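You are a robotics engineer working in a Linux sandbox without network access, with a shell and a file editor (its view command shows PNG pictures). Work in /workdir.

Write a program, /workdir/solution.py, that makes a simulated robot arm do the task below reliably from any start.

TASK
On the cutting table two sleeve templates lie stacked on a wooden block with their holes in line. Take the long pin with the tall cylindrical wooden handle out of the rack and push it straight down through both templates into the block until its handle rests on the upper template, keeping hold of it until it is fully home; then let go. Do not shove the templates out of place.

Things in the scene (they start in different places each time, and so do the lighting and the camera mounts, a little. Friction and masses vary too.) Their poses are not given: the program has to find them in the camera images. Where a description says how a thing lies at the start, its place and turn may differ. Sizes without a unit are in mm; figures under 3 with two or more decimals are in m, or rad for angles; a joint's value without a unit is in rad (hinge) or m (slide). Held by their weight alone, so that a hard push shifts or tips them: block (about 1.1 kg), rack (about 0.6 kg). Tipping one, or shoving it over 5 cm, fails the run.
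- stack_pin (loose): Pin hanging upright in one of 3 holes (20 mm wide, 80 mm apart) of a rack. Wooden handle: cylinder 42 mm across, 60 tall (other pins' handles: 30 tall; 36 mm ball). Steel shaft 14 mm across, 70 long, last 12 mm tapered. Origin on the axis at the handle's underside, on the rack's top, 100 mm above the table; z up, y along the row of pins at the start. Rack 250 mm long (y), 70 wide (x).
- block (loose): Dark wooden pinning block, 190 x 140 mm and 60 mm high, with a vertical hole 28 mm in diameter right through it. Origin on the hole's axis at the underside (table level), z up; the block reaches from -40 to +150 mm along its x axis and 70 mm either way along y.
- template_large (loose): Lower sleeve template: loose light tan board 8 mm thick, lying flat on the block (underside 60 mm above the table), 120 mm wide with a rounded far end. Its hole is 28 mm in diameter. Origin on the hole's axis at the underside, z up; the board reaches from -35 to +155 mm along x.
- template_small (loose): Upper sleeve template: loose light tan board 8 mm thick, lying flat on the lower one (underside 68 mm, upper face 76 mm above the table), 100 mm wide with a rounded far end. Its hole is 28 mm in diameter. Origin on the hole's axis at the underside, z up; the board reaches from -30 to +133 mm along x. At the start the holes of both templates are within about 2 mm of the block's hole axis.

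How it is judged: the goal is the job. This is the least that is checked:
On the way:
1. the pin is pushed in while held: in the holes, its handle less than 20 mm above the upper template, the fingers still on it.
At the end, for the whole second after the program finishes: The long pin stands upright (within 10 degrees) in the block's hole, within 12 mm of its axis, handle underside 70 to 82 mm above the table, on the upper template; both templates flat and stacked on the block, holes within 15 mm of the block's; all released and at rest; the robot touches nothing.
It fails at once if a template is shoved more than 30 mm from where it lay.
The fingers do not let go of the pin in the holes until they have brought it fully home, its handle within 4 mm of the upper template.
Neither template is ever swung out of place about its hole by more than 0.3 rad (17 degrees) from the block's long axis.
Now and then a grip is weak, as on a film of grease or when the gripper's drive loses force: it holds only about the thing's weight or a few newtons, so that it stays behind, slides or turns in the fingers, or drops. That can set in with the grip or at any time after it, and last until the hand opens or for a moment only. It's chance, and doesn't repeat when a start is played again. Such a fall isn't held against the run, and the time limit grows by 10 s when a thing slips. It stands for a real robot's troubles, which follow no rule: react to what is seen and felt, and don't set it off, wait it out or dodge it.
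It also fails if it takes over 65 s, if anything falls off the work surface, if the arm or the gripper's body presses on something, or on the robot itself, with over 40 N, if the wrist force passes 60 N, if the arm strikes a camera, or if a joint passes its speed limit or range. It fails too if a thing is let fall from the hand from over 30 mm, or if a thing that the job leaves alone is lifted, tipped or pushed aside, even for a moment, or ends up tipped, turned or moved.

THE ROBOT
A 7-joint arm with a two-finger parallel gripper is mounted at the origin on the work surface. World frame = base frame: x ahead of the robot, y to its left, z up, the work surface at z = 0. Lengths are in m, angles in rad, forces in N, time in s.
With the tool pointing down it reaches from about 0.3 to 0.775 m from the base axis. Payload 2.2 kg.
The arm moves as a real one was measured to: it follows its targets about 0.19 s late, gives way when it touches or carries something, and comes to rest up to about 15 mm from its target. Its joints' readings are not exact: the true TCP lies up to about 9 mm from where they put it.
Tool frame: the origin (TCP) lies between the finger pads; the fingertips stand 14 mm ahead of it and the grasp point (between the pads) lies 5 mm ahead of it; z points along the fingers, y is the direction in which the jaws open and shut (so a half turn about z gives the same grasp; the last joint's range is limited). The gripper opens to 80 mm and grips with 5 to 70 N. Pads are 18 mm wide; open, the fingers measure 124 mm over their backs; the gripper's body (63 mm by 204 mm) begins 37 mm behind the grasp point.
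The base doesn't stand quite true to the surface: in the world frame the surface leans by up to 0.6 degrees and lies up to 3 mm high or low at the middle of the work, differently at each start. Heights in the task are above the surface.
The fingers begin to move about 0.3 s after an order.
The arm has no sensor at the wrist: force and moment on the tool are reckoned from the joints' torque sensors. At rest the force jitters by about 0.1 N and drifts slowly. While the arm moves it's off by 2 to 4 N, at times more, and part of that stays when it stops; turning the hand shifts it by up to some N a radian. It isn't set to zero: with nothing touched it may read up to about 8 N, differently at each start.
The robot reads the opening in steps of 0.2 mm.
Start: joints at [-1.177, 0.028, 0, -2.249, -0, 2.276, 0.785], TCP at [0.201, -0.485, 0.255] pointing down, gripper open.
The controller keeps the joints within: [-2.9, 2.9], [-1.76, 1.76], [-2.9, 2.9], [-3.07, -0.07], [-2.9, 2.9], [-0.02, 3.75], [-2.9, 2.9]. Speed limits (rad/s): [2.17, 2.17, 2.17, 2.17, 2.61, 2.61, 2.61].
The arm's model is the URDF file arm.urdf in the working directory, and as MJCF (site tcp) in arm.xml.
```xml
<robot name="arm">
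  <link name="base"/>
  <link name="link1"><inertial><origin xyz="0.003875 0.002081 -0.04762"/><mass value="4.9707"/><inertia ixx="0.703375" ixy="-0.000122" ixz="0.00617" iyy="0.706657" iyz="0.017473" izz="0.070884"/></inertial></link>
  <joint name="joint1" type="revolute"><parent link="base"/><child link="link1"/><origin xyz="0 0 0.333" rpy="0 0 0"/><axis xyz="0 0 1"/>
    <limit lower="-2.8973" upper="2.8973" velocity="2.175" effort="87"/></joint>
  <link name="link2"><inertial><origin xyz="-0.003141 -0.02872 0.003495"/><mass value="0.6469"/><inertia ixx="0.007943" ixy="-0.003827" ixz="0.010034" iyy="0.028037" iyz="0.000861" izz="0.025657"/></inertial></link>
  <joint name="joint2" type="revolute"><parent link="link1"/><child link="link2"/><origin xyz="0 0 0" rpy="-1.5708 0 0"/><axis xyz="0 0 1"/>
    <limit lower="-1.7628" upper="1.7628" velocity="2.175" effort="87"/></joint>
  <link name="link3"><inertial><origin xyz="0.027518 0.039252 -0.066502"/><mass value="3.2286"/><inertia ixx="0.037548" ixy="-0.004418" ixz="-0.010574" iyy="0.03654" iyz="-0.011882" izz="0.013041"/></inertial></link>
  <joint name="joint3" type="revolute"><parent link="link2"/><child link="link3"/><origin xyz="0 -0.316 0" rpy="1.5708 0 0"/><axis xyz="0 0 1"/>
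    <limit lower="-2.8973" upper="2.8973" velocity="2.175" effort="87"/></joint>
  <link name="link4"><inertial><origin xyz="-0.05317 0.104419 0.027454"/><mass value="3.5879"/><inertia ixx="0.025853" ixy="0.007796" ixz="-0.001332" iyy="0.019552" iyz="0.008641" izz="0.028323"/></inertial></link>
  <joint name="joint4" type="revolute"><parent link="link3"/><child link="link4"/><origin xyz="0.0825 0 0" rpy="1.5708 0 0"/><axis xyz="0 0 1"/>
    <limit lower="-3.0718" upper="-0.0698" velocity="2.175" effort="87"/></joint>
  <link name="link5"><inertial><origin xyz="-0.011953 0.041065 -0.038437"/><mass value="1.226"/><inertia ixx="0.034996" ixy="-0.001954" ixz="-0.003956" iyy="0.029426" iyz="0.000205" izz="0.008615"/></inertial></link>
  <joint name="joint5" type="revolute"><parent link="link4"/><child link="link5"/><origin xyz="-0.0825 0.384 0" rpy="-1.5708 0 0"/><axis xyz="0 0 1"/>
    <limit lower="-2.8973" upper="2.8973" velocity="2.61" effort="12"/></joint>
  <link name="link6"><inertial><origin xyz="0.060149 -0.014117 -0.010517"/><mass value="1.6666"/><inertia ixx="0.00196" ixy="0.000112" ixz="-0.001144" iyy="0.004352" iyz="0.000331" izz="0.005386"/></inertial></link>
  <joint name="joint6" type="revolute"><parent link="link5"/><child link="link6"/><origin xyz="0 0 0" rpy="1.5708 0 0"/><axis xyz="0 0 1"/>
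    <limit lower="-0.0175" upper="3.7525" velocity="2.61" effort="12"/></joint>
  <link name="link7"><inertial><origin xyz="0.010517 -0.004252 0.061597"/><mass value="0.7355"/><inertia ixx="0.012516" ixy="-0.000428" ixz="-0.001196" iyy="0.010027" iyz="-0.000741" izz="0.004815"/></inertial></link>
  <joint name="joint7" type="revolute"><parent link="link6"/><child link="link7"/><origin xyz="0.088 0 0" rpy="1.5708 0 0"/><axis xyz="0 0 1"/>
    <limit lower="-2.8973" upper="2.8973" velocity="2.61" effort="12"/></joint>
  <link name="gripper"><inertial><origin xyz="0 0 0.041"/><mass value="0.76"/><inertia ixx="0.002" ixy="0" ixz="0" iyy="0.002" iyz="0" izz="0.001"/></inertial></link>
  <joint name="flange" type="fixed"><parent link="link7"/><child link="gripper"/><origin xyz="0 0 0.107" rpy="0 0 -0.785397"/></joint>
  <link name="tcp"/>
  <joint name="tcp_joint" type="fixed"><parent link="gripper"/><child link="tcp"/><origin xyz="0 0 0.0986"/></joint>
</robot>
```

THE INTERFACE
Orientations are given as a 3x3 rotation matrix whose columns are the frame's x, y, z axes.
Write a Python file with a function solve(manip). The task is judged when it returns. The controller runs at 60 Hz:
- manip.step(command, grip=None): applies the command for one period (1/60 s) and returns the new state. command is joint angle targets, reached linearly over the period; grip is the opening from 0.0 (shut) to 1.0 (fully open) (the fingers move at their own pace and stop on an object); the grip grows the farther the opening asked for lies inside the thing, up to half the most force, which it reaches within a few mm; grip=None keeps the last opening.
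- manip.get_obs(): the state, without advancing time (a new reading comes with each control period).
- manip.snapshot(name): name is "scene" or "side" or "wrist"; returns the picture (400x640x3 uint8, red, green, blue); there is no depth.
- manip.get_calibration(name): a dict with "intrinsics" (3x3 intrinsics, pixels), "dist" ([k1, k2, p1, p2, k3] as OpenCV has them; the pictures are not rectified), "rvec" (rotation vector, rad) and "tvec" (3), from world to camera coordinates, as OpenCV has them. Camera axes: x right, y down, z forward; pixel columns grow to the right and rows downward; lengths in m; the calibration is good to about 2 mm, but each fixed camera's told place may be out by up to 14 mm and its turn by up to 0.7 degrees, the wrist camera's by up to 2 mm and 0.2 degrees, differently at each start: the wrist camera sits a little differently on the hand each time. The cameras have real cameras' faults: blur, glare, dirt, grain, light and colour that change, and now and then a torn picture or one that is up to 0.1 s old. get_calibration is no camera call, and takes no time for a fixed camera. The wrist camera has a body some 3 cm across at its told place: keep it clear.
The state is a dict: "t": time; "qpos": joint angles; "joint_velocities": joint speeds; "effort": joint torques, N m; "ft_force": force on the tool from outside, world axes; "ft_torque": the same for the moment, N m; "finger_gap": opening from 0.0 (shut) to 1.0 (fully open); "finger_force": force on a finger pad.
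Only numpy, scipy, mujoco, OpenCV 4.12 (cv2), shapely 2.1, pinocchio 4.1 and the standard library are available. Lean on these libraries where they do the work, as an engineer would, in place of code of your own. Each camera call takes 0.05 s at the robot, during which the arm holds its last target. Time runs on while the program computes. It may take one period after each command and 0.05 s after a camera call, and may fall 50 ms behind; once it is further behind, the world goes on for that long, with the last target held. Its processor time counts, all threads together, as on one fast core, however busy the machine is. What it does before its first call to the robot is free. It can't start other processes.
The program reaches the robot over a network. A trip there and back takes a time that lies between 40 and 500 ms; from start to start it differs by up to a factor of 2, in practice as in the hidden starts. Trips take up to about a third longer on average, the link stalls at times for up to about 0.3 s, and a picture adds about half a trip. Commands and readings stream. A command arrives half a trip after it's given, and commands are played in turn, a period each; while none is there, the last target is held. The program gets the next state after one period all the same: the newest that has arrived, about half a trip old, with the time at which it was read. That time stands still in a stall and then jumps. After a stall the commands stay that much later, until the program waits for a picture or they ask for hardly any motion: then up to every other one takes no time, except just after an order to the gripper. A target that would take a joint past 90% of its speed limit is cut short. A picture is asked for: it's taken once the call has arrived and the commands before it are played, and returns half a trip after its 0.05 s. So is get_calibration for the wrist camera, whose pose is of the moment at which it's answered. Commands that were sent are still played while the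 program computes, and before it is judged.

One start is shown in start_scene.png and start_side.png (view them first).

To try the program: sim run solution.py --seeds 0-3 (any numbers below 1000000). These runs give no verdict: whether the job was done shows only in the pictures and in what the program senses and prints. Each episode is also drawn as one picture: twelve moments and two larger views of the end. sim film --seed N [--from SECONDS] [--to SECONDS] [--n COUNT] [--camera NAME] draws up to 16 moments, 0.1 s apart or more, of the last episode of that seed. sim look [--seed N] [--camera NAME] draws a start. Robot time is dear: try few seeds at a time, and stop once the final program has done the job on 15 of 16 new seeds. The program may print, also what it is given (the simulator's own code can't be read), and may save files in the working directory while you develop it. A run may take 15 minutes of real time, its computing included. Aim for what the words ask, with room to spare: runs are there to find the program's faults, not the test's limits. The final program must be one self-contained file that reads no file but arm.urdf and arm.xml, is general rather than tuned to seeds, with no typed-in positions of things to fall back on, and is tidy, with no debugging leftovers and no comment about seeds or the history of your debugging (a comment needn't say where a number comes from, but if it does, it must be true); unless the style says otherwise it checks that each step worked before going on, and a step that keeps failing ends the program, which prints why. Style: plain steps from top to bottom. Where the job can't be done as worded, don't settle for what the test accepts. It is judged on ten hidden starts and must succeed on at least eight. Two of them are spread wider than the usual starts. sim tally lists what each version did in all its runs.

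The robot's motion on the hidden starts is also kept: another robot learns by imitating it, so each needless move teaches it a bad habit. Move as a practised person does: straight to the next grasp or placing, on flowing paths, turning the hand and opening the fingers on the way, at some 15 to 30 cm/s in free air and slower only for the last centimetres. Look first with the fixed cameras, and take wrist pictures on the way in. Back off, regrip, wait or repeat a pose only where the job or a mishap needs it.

```bash
cd /workdir; ls -la; cat arm.xml; sim --help; nproc
```

View /workdir/start_scene.png

View /workdir/start_side.png

```text
total 860
drwxr-xr-x  3 agent agent   4096 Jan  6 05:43 .
drwxr-xr-x 23 root  root    4096 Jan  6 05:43 ..
-rw-r--r--  1 agent agent   3571 Jan  1  1970 arm.urdf
-rw-r--r--  1 agent agent   2543 Jan  1  1970 arm.xml
drwxr-xr-x  2 agent agent   4096 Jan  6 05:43 pics
-rw-r--r--  1 agent agent 503289 Jan  1  1970 start_scene.png
-rw-r--r--  1 agent agent 355010 Jan  1  1970 start_side.png
<mujoco model="arm">
  <compiler angle="radian" eulerseq="XYZ"/>
  <worldbody>
    <body name="link1" pos="0 0 0.333" euler="0 0 0">
      <joint name="joint1" axis="0 0 1" range="-2.8973 2.8973" armature="0.187"/>
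      <inertial pos="0.003875 0.002081 -0.04762" mass="4.9707" fullinertia="0.703375 0.706657 0.070884 -0.000122 0.00617 0.017473"/>
      <body name="link2" pos="0 0 0" euler="-1.5708 0 0">
        <joint name="joint2" axis="0 0 1" range="-1.7628 1.7628" armature="0.0886"/>
        <inertial pos="-0.003141 -0.02872 0.003495" mass="0.6469" fullinertia="0.007943 0.028037 0.025657 -0.003827 0.010034 0.000861"/>
        <body name="link3" pos="0 -0.316 0" euler="1.5708 0 0">
          <joint name="joint3" axis="0 0 1" range="-2.8973 2.8973" armature="0.0942"/>
          <inertial pos="0.027518 0.039252 -0.066502" mass="3.2286" fullinertia="0.037548 0.03654 0.013041 -0.004418 -0.010574 -0.011882"/>
          <body name="link4" pos="0.0825 0 0" euler="1.5708 0 0">
            <joint name="joint4" axis="0 0 1" range="-3.0718 -0.0698" armature="0.119"/>
            <inertial pos="-0.05317 0.104419 0.027454" mass="3.5879" fullinertia="0.025853 0.019552 0.028323 0.007796 -0.001332 0.008641"/>
            <body name="link5" pos="-0.0825 0.384 0" euler="-1.5708 0 0">
              <joint name="joint5" axis="0 0 1" range="-2.8973 2.8973" armature="0.0706"/>
              <inertial pos="-0.011953 0.041065 -0.038437" mass="1.226" fullinertia="0.034996 0.029426 0.008615 -0.001954 -0.003956 0.000205"/>
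              <body name="link6" pos="0 0 0" euler="1.5708 0 0">
                <joint name="joint6" axis="0 0 1" range="-0.0175 3.7525" armature="0.0382"/>
                <inertial pos="0.060149 -0.014117 -0.010517" mass="1.6666" fullinertia="0.00196 0.004352 0.005386 0.000112 -0.001144 0.000331"/>
                <body name="link7" pos="0.088 0 0" euler="1.5708 0 0">
                  <joint name="joint7" axis="0 0 1" range="-2.8973 2.8973" armature="0.0348"/>
                  <inertial pos="0.010517 -0.004252 0.061597" mass="0.7355" fullinertia="0.012516 0.010027 0.004815 -0.000428 -0.001196 -0.000741"/>
                  <body name="gripper" pos="0 0 0.107" euler="0 0 -0.785397">
                    <inertial pos="0 0 0.041" mass="0.76" diaginertia="0.002 0.002 0.001"/>
                    <site name="tcp" pos="0 0 0.0986"/>
                  </body>
                </body>
              </body>
            </body>
          </body>
        </body>
      </body>
    </body>
  </worldbody>
</mujoco>usage: sim [-h] {run,look,film,tally} ...

positional arguments:
  {run,look,film,tally}

options:
  -h, --help            show this help message and exit
4
```

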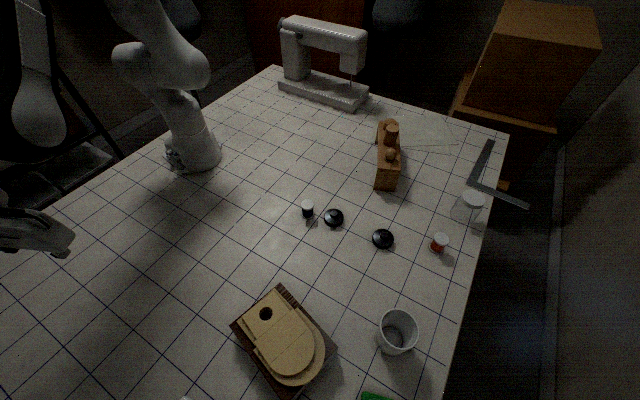

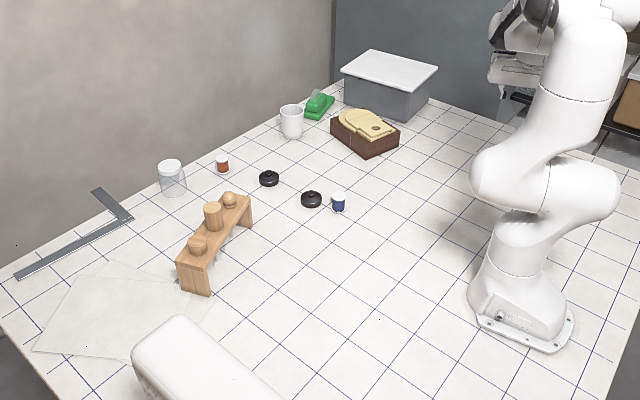

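```bash
cd /workdir; for c in run look film tally; do sim $c --help; done; ls pics; sim tally; python3 -c "import cv2,scipy,mujoco;print(cv2.__version__,scipy.__version__,mujoco.__version__)"; for s in 1 2 3; do sim look --seed $s; done
```

```text
usage: sim run [-h] [--seeds SEEDS] [--film] program

positional arguments:
  program

options:
  -h, --help     show this help message and exit
  --seeds SEEDS
  --film
usage: sim look [-h] [--seed SEED] [--camera CAMERA]

options:
  -h, --help       show this help message and exit
  --seed SEED
  --camera CAMERA
usage: sim film [-h] [--seed SEED] [--from START] [--to STOP] [--n N]
                [--camera CAMERA]

options:
  -h, --help       show this help message and exit
  --seed SEED
  --from START
  --to STOP
  --n N
  --camera CAMERA
usage: sim tally [-h] [program]

positional arguments:
  program

options:
  -h, --help  show this help message and exit
no runs yet
4.12.0 1.16.1 3.10.0
picture: /workdir/pics/look_1.png
picture: /workdir/pics/look_2.png
picture: /workdir/pics/look_3.png
```

View /workdir/pics/look_1.png

View /workdir/pics/look_2.png

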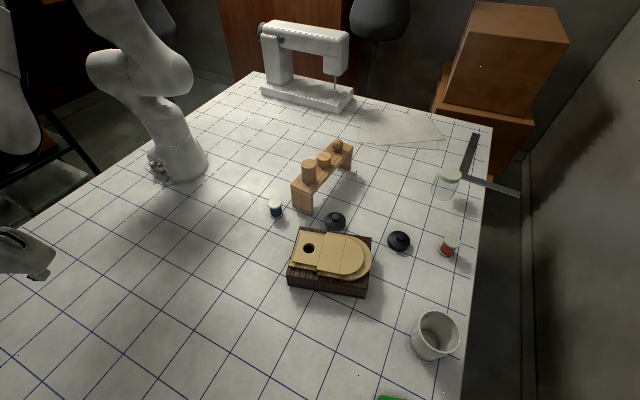

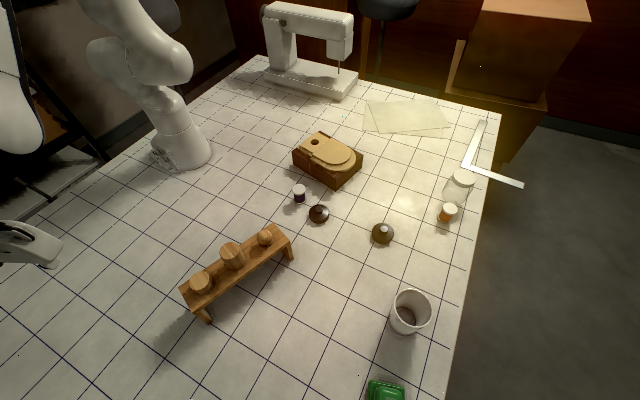

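```bash
cd /workdir; mkdir -p data dev; cat > dev/cap.py <<'E'
import pickle, time, numpy as np
def solve(m):
    d={'obs':m.get_obs()}
    for c in ['scene','side','wrist']:
        d[c]=[m.snapshot(c) for _ in range(2)]
        d[c+'_cal']=m.get_calibration(c)
        print(c,m.get_obs()['t'],d[c+'_cal'])
    print(m.get_obs())
    pickle.dump(d,open('data/cap_%d.pkl'%(time.time()*1000),'wb'))
E
time sim run dev/cap.py --seeds 0-3; ls data pics
```

```text
seed 0: ran (3.05 s)
  peaks (forces smoothed over 0.04 s; joint_speed as a share of its limit): {'wrist_N': 0.07, 'joint_speed': 0.0}
  printed:
    scene 0.4583 {'intrinsics': array([[274.59259259,   0.        , 319.5       ],
           [  0.        , 274.59259259, 199.5       ],
           [  0.        ,   0.        ,   1.        ]]), 'dist': array([-0.0091,  0.0116,  0.    ,  0.    ,  0.    ]), 'rvec': array([ 2.40688935,  0.57374933, -0.20067109]), 'tvec': array([-0.45536105, -0.12540244,  0.98480195])}
    side 1.0 {'intrinsics': array([[489.59,   0.  , 316.41],
           [  0.  , 489.59, 177.19],
           [  0.  ,   0.  ,   1.  ]]), 'dist': array([0., 0., 0., 0., 0.]), 'rvec': array([ 0.88632595, -2.40914163,  1.22285744]), 'tvec': array([0.39321888, 0.26722729, 1.07615166])}
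    wrist 1.6833 {'intrinsics': array([[363.55555556,   0.        , 319.5       ],
           [  0.        , 365.12222222, 199.5       ],
           [  0.        ,   0.        ,   1.        ]]), 'dist': array([-0.05181,  0.055  ,  0.     ,  0.     ,  0.     ]), 'rvec': array([-0.58885639,  2.94976901,  0.58983432]), 'tvec': array([-0.00861867,  0.43342995,  0.53931851])}
    {'t': 1.6833, 'qpos': array([-1.17710122e+00,  3.16024963e-02,  9.87727529e-05, -2.24922040e+00,
           -1.97127237e-07,  2.27609603e+00,  7.85401625e-01]), 'joint_velocities': array([-2.11934285e-04,  2.44412523e-05, -2.35610594e-04, -5.46659364e-04,
           -4.71120169e-04, -1.07756635e-04, -4.22062455e-05]), 'effort': array([ -2.04845791, -32.45534316,  -2.03106841,  24.03256012,
             0.15919051,   3.21238993,   0.15217548]), 'ft_force': array([ 2.88623701,  2.58142776, -4.87733284]), 'ft_torque': array([ 0.3778733 , -0.26362098,  0.09185907]), 'finger_force': 0.0, 'finger_gap': 1.0001242236024843}
seed 1: ran (3.86 s)
  peaks (forces smoothed over 0.04 s; joint_speed as a share of its limit): {'wrist_N': 0.05, 'joint_speed': 0.0}
  printed:
    scene 0.6667 {'intrinsics': array([[274.59259259,   0.        , 319.5       ],
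           [  0.        , 274.59259259, 199.5       ],
           [  0.        ,   0.        ,   1.        ]]), 'dist': array([-0.0091,  0.0116,  0.    ,  0.    ,  0.    ]), 'rvec': array([ 2.35923052,  0.54823171, -0.20993911]), 'tvec': array([-0.46516981, -0.11594877,  0.96635775])}
    side 1.45 {'intrinsics': array([[489.59,   0.  , 316.41],
           [  0.  , 489.59, 177.19],
           [  0.  ,   0.  ,   1.  ]]), 'dist': array([0., 0., 0., 0., 0.]), 'rvec': array([ 0.83635824, -2.42481528,  1.21697933]), 'tvec': array([0.4063787 , 0.25644635, 1.09832979])}
    wrist 2.4417 {'intrinsics': array([[363.55555556,   0.        , 319.5       ],
           [  0.        , 365.12222222, 199.5       ],
           [  0.        ,   0.        ,   1.        ]]), 'dist': array([-0.05181,  0.055  ,  0.     ,  0.     ,  0.     ]), 'rvec': array([-0.58885663,  2.94977009,  0.58983115]), 'tvec': array([-0.00861959,  0.43342995,  0.53931796])}
    {'t': 2.4417, 'qpos': array([-1.17709416e+00,  3.15971170e-02,  1.04698899e-04, -2.24922835e+00,
            2.44690092e-06,  2.27610130e+00,  7.85405363e-01]), 'joint_velocities': array([ 5.66967046e-05,  6.31206719e-04,  4.82027216e-04, -1.07078800e-03,
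           -1.09356570e-03,  6.01667994e-04,  8.86503017e-04]), 'effort': array([  1.3388407 , -30.34752523,   1.36199434,  20.72078165,
             0.48569042,   2.11742857,  -0.03280762]), 'ft_force': array([-0.51248136, -3.88095589, -1.0687249 ]), 'ft_torque': array([-0.03290799,  0.02276833, -0.07105717]), 'finger_force': 0.0, 'finger_gap': 1.0001242236024843}
seed 2: ran (3.17 s)
  peaks (forces smoothed over 0.04 s; joint_speed as a share of its limit): {'wrist_N': 0.06, 'joint_speed': 0.0}
  printed:
    scene 0.4917 {'intrinsics': array([[274.59259259,   0.        , 319.5       ],
           [  0.        , 274.59259259, 199.5       ],
           [  0.        ,   0.        ,   1.        ]]), 'dist': array([-0.0091,  0.0116,  0.    ,  0.    ,  0.    ]), 'rvec': array([ 2.41260516,  0.58808267, -0.21813747]), 'tvec': array([-0.45738472, -0.14658851,  0.96802624])}
    side 1.0667 {'intrinsics': array([[489.59,   0.  , 316.41],
           [  0.  , 489.59, 177.19],
           [  0.  ,   0.  ,   1.  ]]), 'dist': array([0., 0., 0., 0., 0.]), 'rvec': array([ 0.85855878, -2.40992634,  1.21129014]), 'tvec': array([0.41426334, 0.27665765, 1.11076193])}
    wrist 1.7917 {'intrinsics': array([[363.55555556,   0.        , 319.5       ],
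           [  0.        , 365.12222222, 199.5       ],
           [  0.        ,   0.        ,   1.        ]]), 'dist': array([-0.05181,  0.055  ,  0.     ,  0.     ,  0.     ]), 'rvec': array([-0.5888563 ,  2.94976889,  0.58983476]), 'tvec': array([-0.00862275,  0.4334323 ,  0.53931689])}
    {'t': 1.7917, 'qpos': array([-1.17710051e+00,  3.16004276e-02,  9.35135592e-05, -2.24921999e+00,
           -7.62411512e-06,  2.27610168e+00,  7.85399695e-01]), 'joint_velocities': array([ 1.34516758e-05, -3.51469393e-04,  1.89608137e-04, -3.66164645e-05,
            1.68471339e-04, -2.23004513e-04, -2.90481123e-04]), 'effort': array([  0.04312137, -32.07828094,   0.05320495,  23.06499548,
             0.25081737,   2.74113255,   0.12698504]), 'ft_force': array([-0.10987382, -0.90986882, -4.56001713]), 'ft_torque': array([ 0.14881548, -0.33244809,  0.06954756]), 'finger_force': 0.0, 'finger_gap': 1.0001242236024843}
seed 3: ran (3.93 s)
  peaks (forces smoothed over 0.04 s; joint_speed as a share of its limit): {'wrist_N': 0.08, 'joint_speed': 0.0}
  printed:
    scene 0.6833 {'intrinsics': array([[274.59259259,   0.        , 319.5       ],
           [  0.        , 274.59259259, 199.5       ],
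           [  0.        ,   0.        ,   1.        ]]), 'dist': array([-0.0091,  0.0116,  0.    ,  0.    ,  0.    ]), 'rvec': array([ 2.41027936,  0.59953984, -0.1986545 ]), 'tvec': array([-0.4574957 , -0.15983637,  0.97208676])}
    side 1.475 {'intrinsics': array([[489.59,   0.  , 316.41],
           [  0.  , 489.59, 177.19],
           [  0.  ,   0.  ,   1.  ]]), 'dist': array([0., 0., 0., 0., 0.]), 'rvec': array([ 0.84364689, -2.38206282,  1.27311273]), 'tvec': array([0.38638688, 0.27593019, 1.09871023])}
    wrist 2.5167 {'intrinsics': array([[363.55555556,   0.        , 319.5       ],
           [  0.        , 365.12222222, 199.5       ],
           [  0.        ,   0.        ,   1.        ]]), 'dist': array([-0.05181,  0.055  ,  0.     ,  0.     ,  0.     ]), 'rvec': array([-0.58885782,  2.94977037,  0.58982859]), 'tvec': array([-0.00862007,  0.43342774,  0.53931968])}
    {'t': 2.5167, 'qpos': array([-1.17709874e+00,  3.15867792e-02,  9.92997533e-05, -2.24923163e+00,
            4.41241230e-06,  2.27609441e+00,  7.85403935e-01]), 'joint_velocities': array([ 0.00047759, -0.00043646,  0.00051673, -0.00043617, -0.00013003,
            0.00081243,  0.00017491]), 'effort': array([ -1.05702187, -28.91388208,  -1.01757806,  20.44156992,
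             0.42387789,   2.1612992 ,   0.11973873]), 'ft_force': array([1.35425492, 0.26699163, 1.58162037]), 'ft_torque': array([-0.04791461, -0.10562009,  0.04420379]), 'finger_force': 0.0, 'finger_gap': 1.0001242236024843}
4 run
data:
cap_1799214250981.pkl
cap_1799214251319.pkl
cap_1799214251525.pkl
cap_1799214251618.pkl

pics:
look_1.png
look_2.png
look_3.png

real	0m8.515s
user	0m0.026s
sys	0m0.005s
```

```bash
cd /workdir; cat > dev/v.py <<'E'
import pickle,glob,cv2,numpy as np,mujoco
np.set_printoptions(precision=4,suppress=True)
m=mujoco.MjModel.from_xml_path('arm.xml');d=mujoco.MjData(m)
rows=[]
for f in sorted(glob.glob('data/cap_*')):
    D=pickle.load(open(f,'rb'))
    d.qpos[:]=D['obs']['qpos'];mujoco.mj_kinematics(m,d)
    p=d.site_xpos[0].copy();R=d.site_xmat[0].reshape(3,3).copy()
    for c in ['scene','side','wrist']:
        k=D[c+'_cal'];Rc=cv2.Rodrigues(k['rvec'])[0];pc=-Rc.T@k['tvec']
        print(c,pc,Rc[2])
    print(p,R,'\n',R.T@(pc-p),R.T@Rc.T)
    rows.append(np.hstack([D[c][0] for c in ['scene','side','wrist']]))
cv2.imwrite('pics/a.png',np.vstack(rows)[...,::-1])
E
python3 dev/v.py
```

View /workdir/pics/a.png

```text
scene [ 0.743  -0.4205  0.6625] [-0.2947  0.5477 -0.7831]
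side [-0.1476  0.8219  0.8858] [ 0.5139 -0.6184 -0.5946]
wrist [ 0.2251 -0.5643  0.3312] [-0.1472  0.3552 -0.9231]
[ 0.2012 -0.4843  0.2525] [[ 0.3837 -0.9235 -0.0018]
 [-0.9234 -0.3837  0.0044]
 [-0.0047 -0.     -1.    ]] 
 [ 0.0826  0.0087 -0.0791] [[ 0.0002 -0.9249 -0.3801]
 [ 1.      0.0003 -0.0003]
 [ 0.0004 -0.3801  0.9249]]
scene [ 0.7282 -0.4337  0.6889] [-0.2819  0.5603 -0.7788]
side [-0.1446  0.8014  0.8491] [ 0.5111 -0.6211 -0.5941]
wrist [ 0.2251 -0.5643  0.3312] [-0.1472  0.3552 -0.9231]
[ 0.2012 -0.4843  0.2525] [[ 0.3837 -0.9235 -0.0018]
 [-0.9235 -0.3837  0.0044]
 [-0.0047 -0.     -1.    ]] 
 [ 0.0826  0.0087 -0.0791] [[ 0.0002 -0.9249 -0.3801]
 [ 1.      0.0003 -0.0003]
 [ 0.0004 -0.3801  0.9249]]
scene [ 0.74   -0.4328  0.667 ] [-0.2841  0.5509 -0.7847]
side [-0.1738  0.8353  0.8395] [ 0.5202 -0.6477 -0.5566]
wrist [ 0.2251 -0.5643  0.3312] [-0.1472  0.3552 -0.9231]
[ 0.2012 -0.4843  0.2525] [[ 0.3837 -0.9235 -0.0018]
 [-0.9235 -0.3837  0.0044]
 [-0.0047 -0.     -1.    ]] 
 [ 0.0826  0.0087 -0.0791] [[ 0.0002 -0.9249 -0.3801]
 [ 1.      0.0003 -0.0003]
 [ 0.0004 -0.3801  0.9249]]
scene [ 0.74   -0.4509  0.6424] [-0.2944  0.5986 -0.745 ]
side [-0.1382  0.8205  0.8631] [ 0.5013 -0.6278 -0.5954]
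wrist [ 0.2251 -0.5643  0.3312] [-0.1472  0.3552 -0.9231]
[ 0.2012 -0.4843  0.2525] [[ 0.3837 -0.9235 -0.0018]
 [-0.9234 -0.3837  0.0044]
 [-0.0047 -0.     -1.    ]] 
 [ 0.0826  0.0087 -0.0791] [[ 0.0002 -0.9249 -0.3801]
 [ 1.      0.0003 -0.0003]
 [ 0.0004 -0.3801  0.9249]]
```

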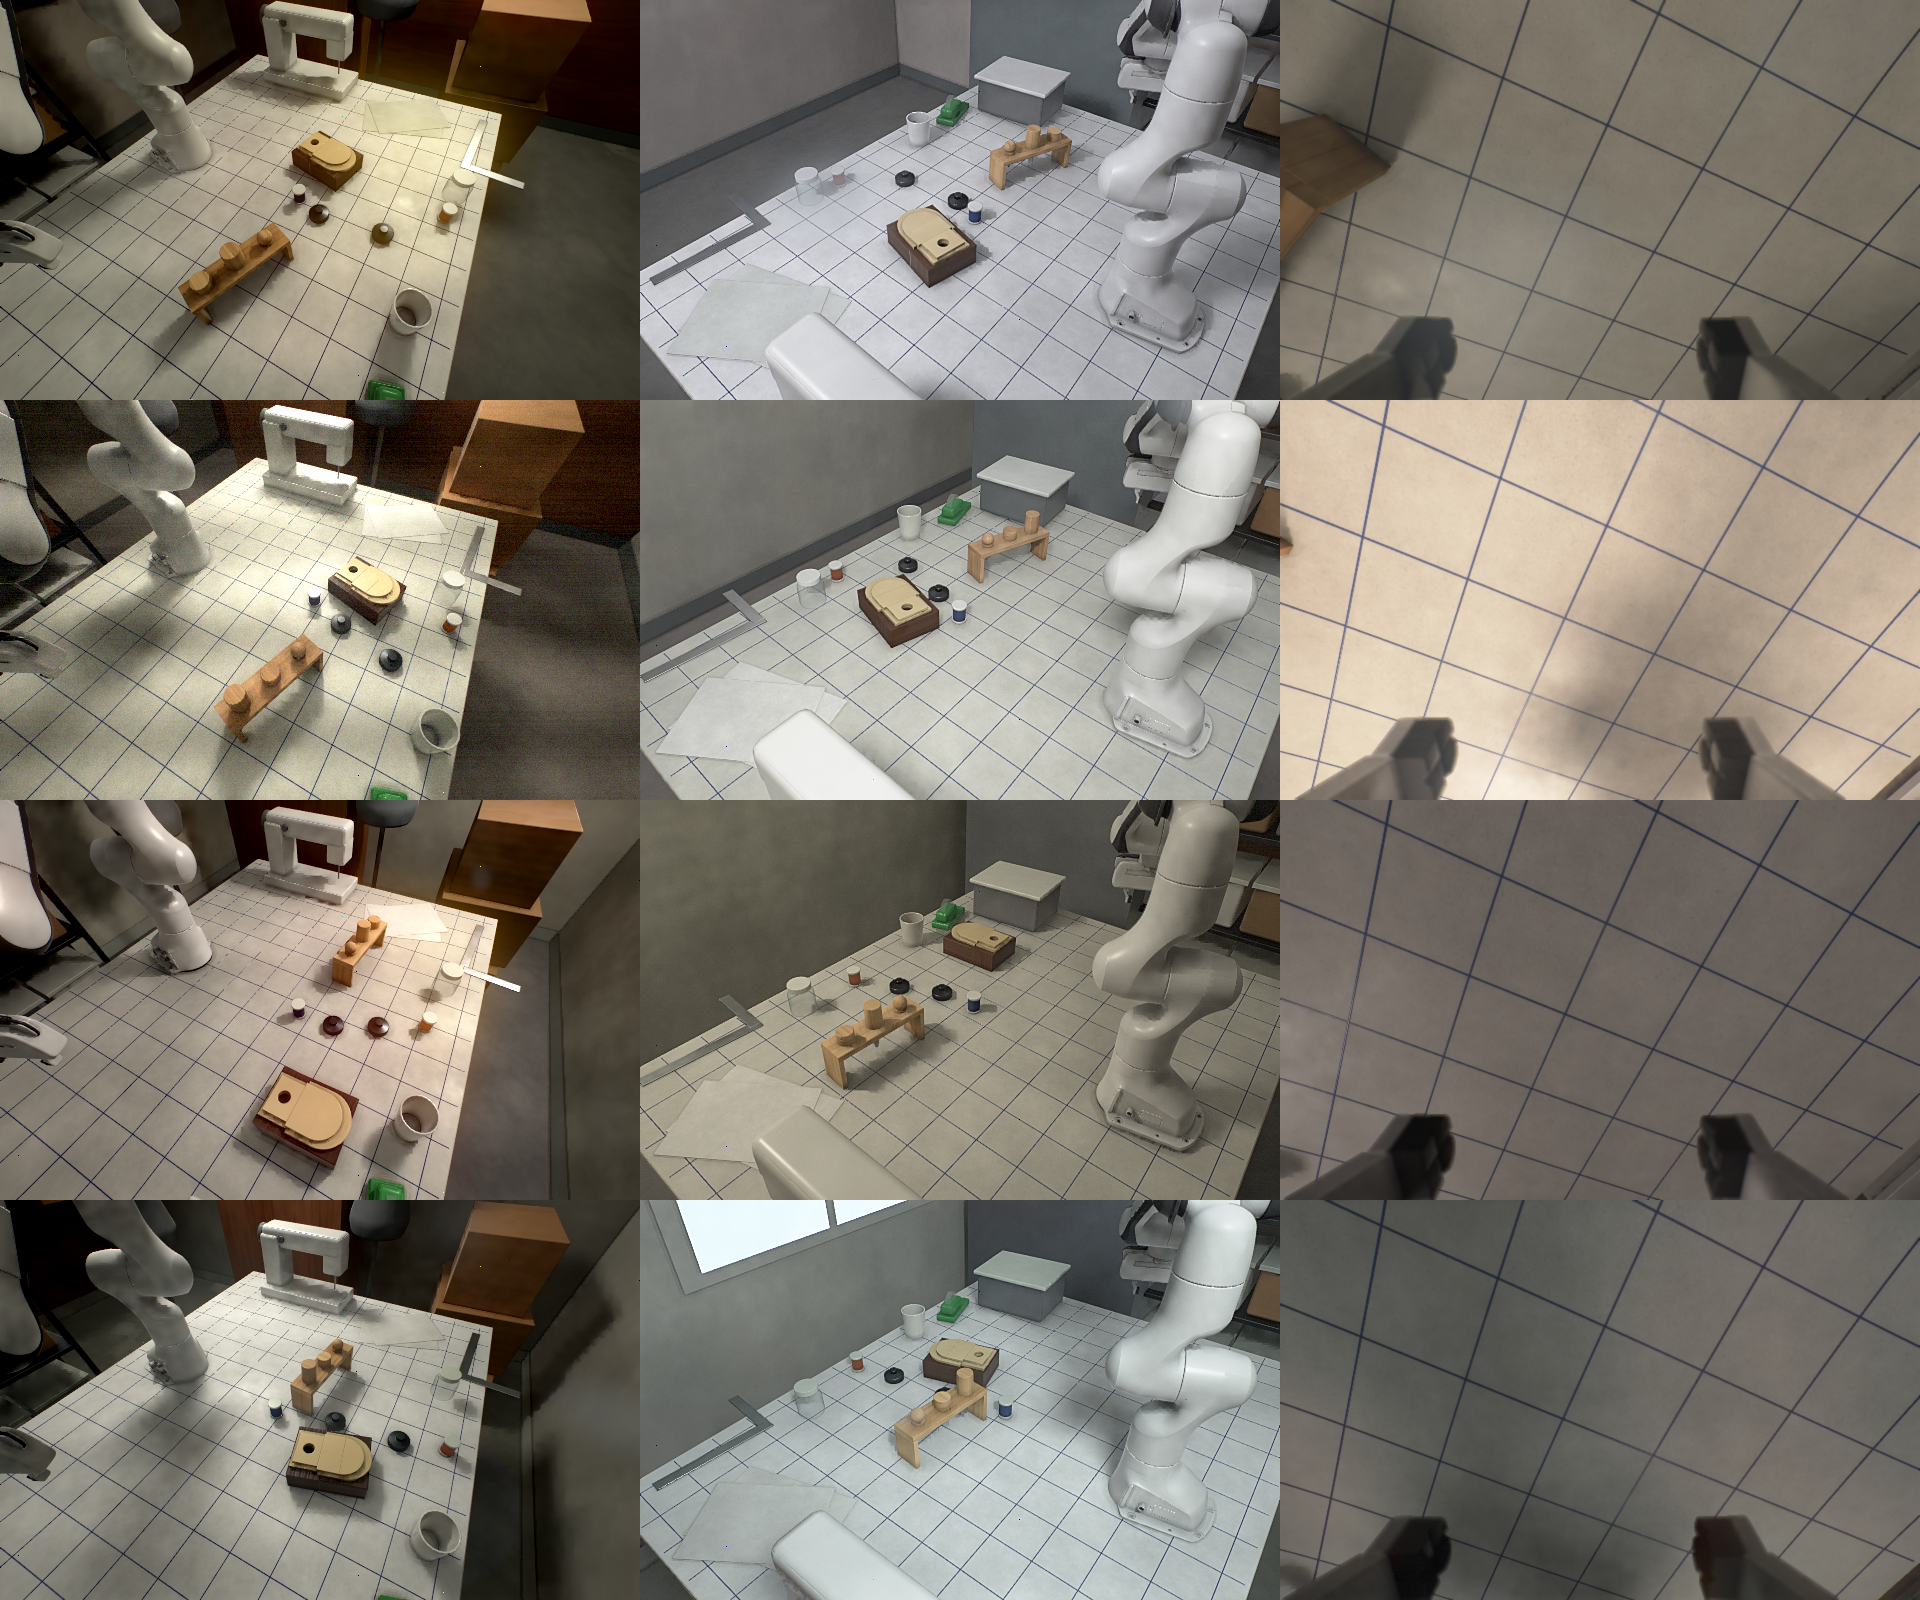

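```bash
cd /workdir; cat > dev/cap.py <<'E'
import pickle, time, numpy as np
def solve(m):
    d={}
    for c in ['scene','side']:
        d[c]=[m.snapshot(c)]
        d[c+'_cal']=m.get_calibration(c)
    n='data/cap_%d.pkl'%(time.time()*1000)
    print(n,m.get_obs()['t'])
    pickle.dump(d,open(n,'wb'))
E
sim run dev/cap.py --seeds 4-15 | grep data/
cat > dev/v.py <<'E'
import pickle,glob,cv2,numpy as np
F=sorted(glob.glob('data/cap_*'))[4:]
D=[pickle.load(open(f,'rb')) for f in F]
t=[np.hstack([d['scene'][0][80:,140:520],d['side'][0][40:360,100:480]]) for d in D]
cv2.imwrite('pics/a.png',np.vstack([np.hstack(t[i:i+2]) for i in range(0,12,2)])[...,::-1])
E
python3 dev/v.py
```

View /workdir/pics/a.png

```text
    data/cap_1799214336872.pkl 0.5083
    data/cap_1799214336342.pkl 0.4917
    data/cap_1799214336935.pkl 0.55
    data/cap_1799214336365.pkl 0.5583
    data/cap_1799214342270.pkl 0.7583
    data/cap_1799214341918.pkl 0.6917
    data/cap_1799214342414.pkl 0.4667
    data/cap_1799214342627.pkl 0.75
    data/cap_1799214347405.pkl 0.6
    data/cap_1799214348253.pkl 0.5833
    data/cap_1799214348193.pkl 0.7667
    data/cap_1799214348027.pkl 0.5083
```

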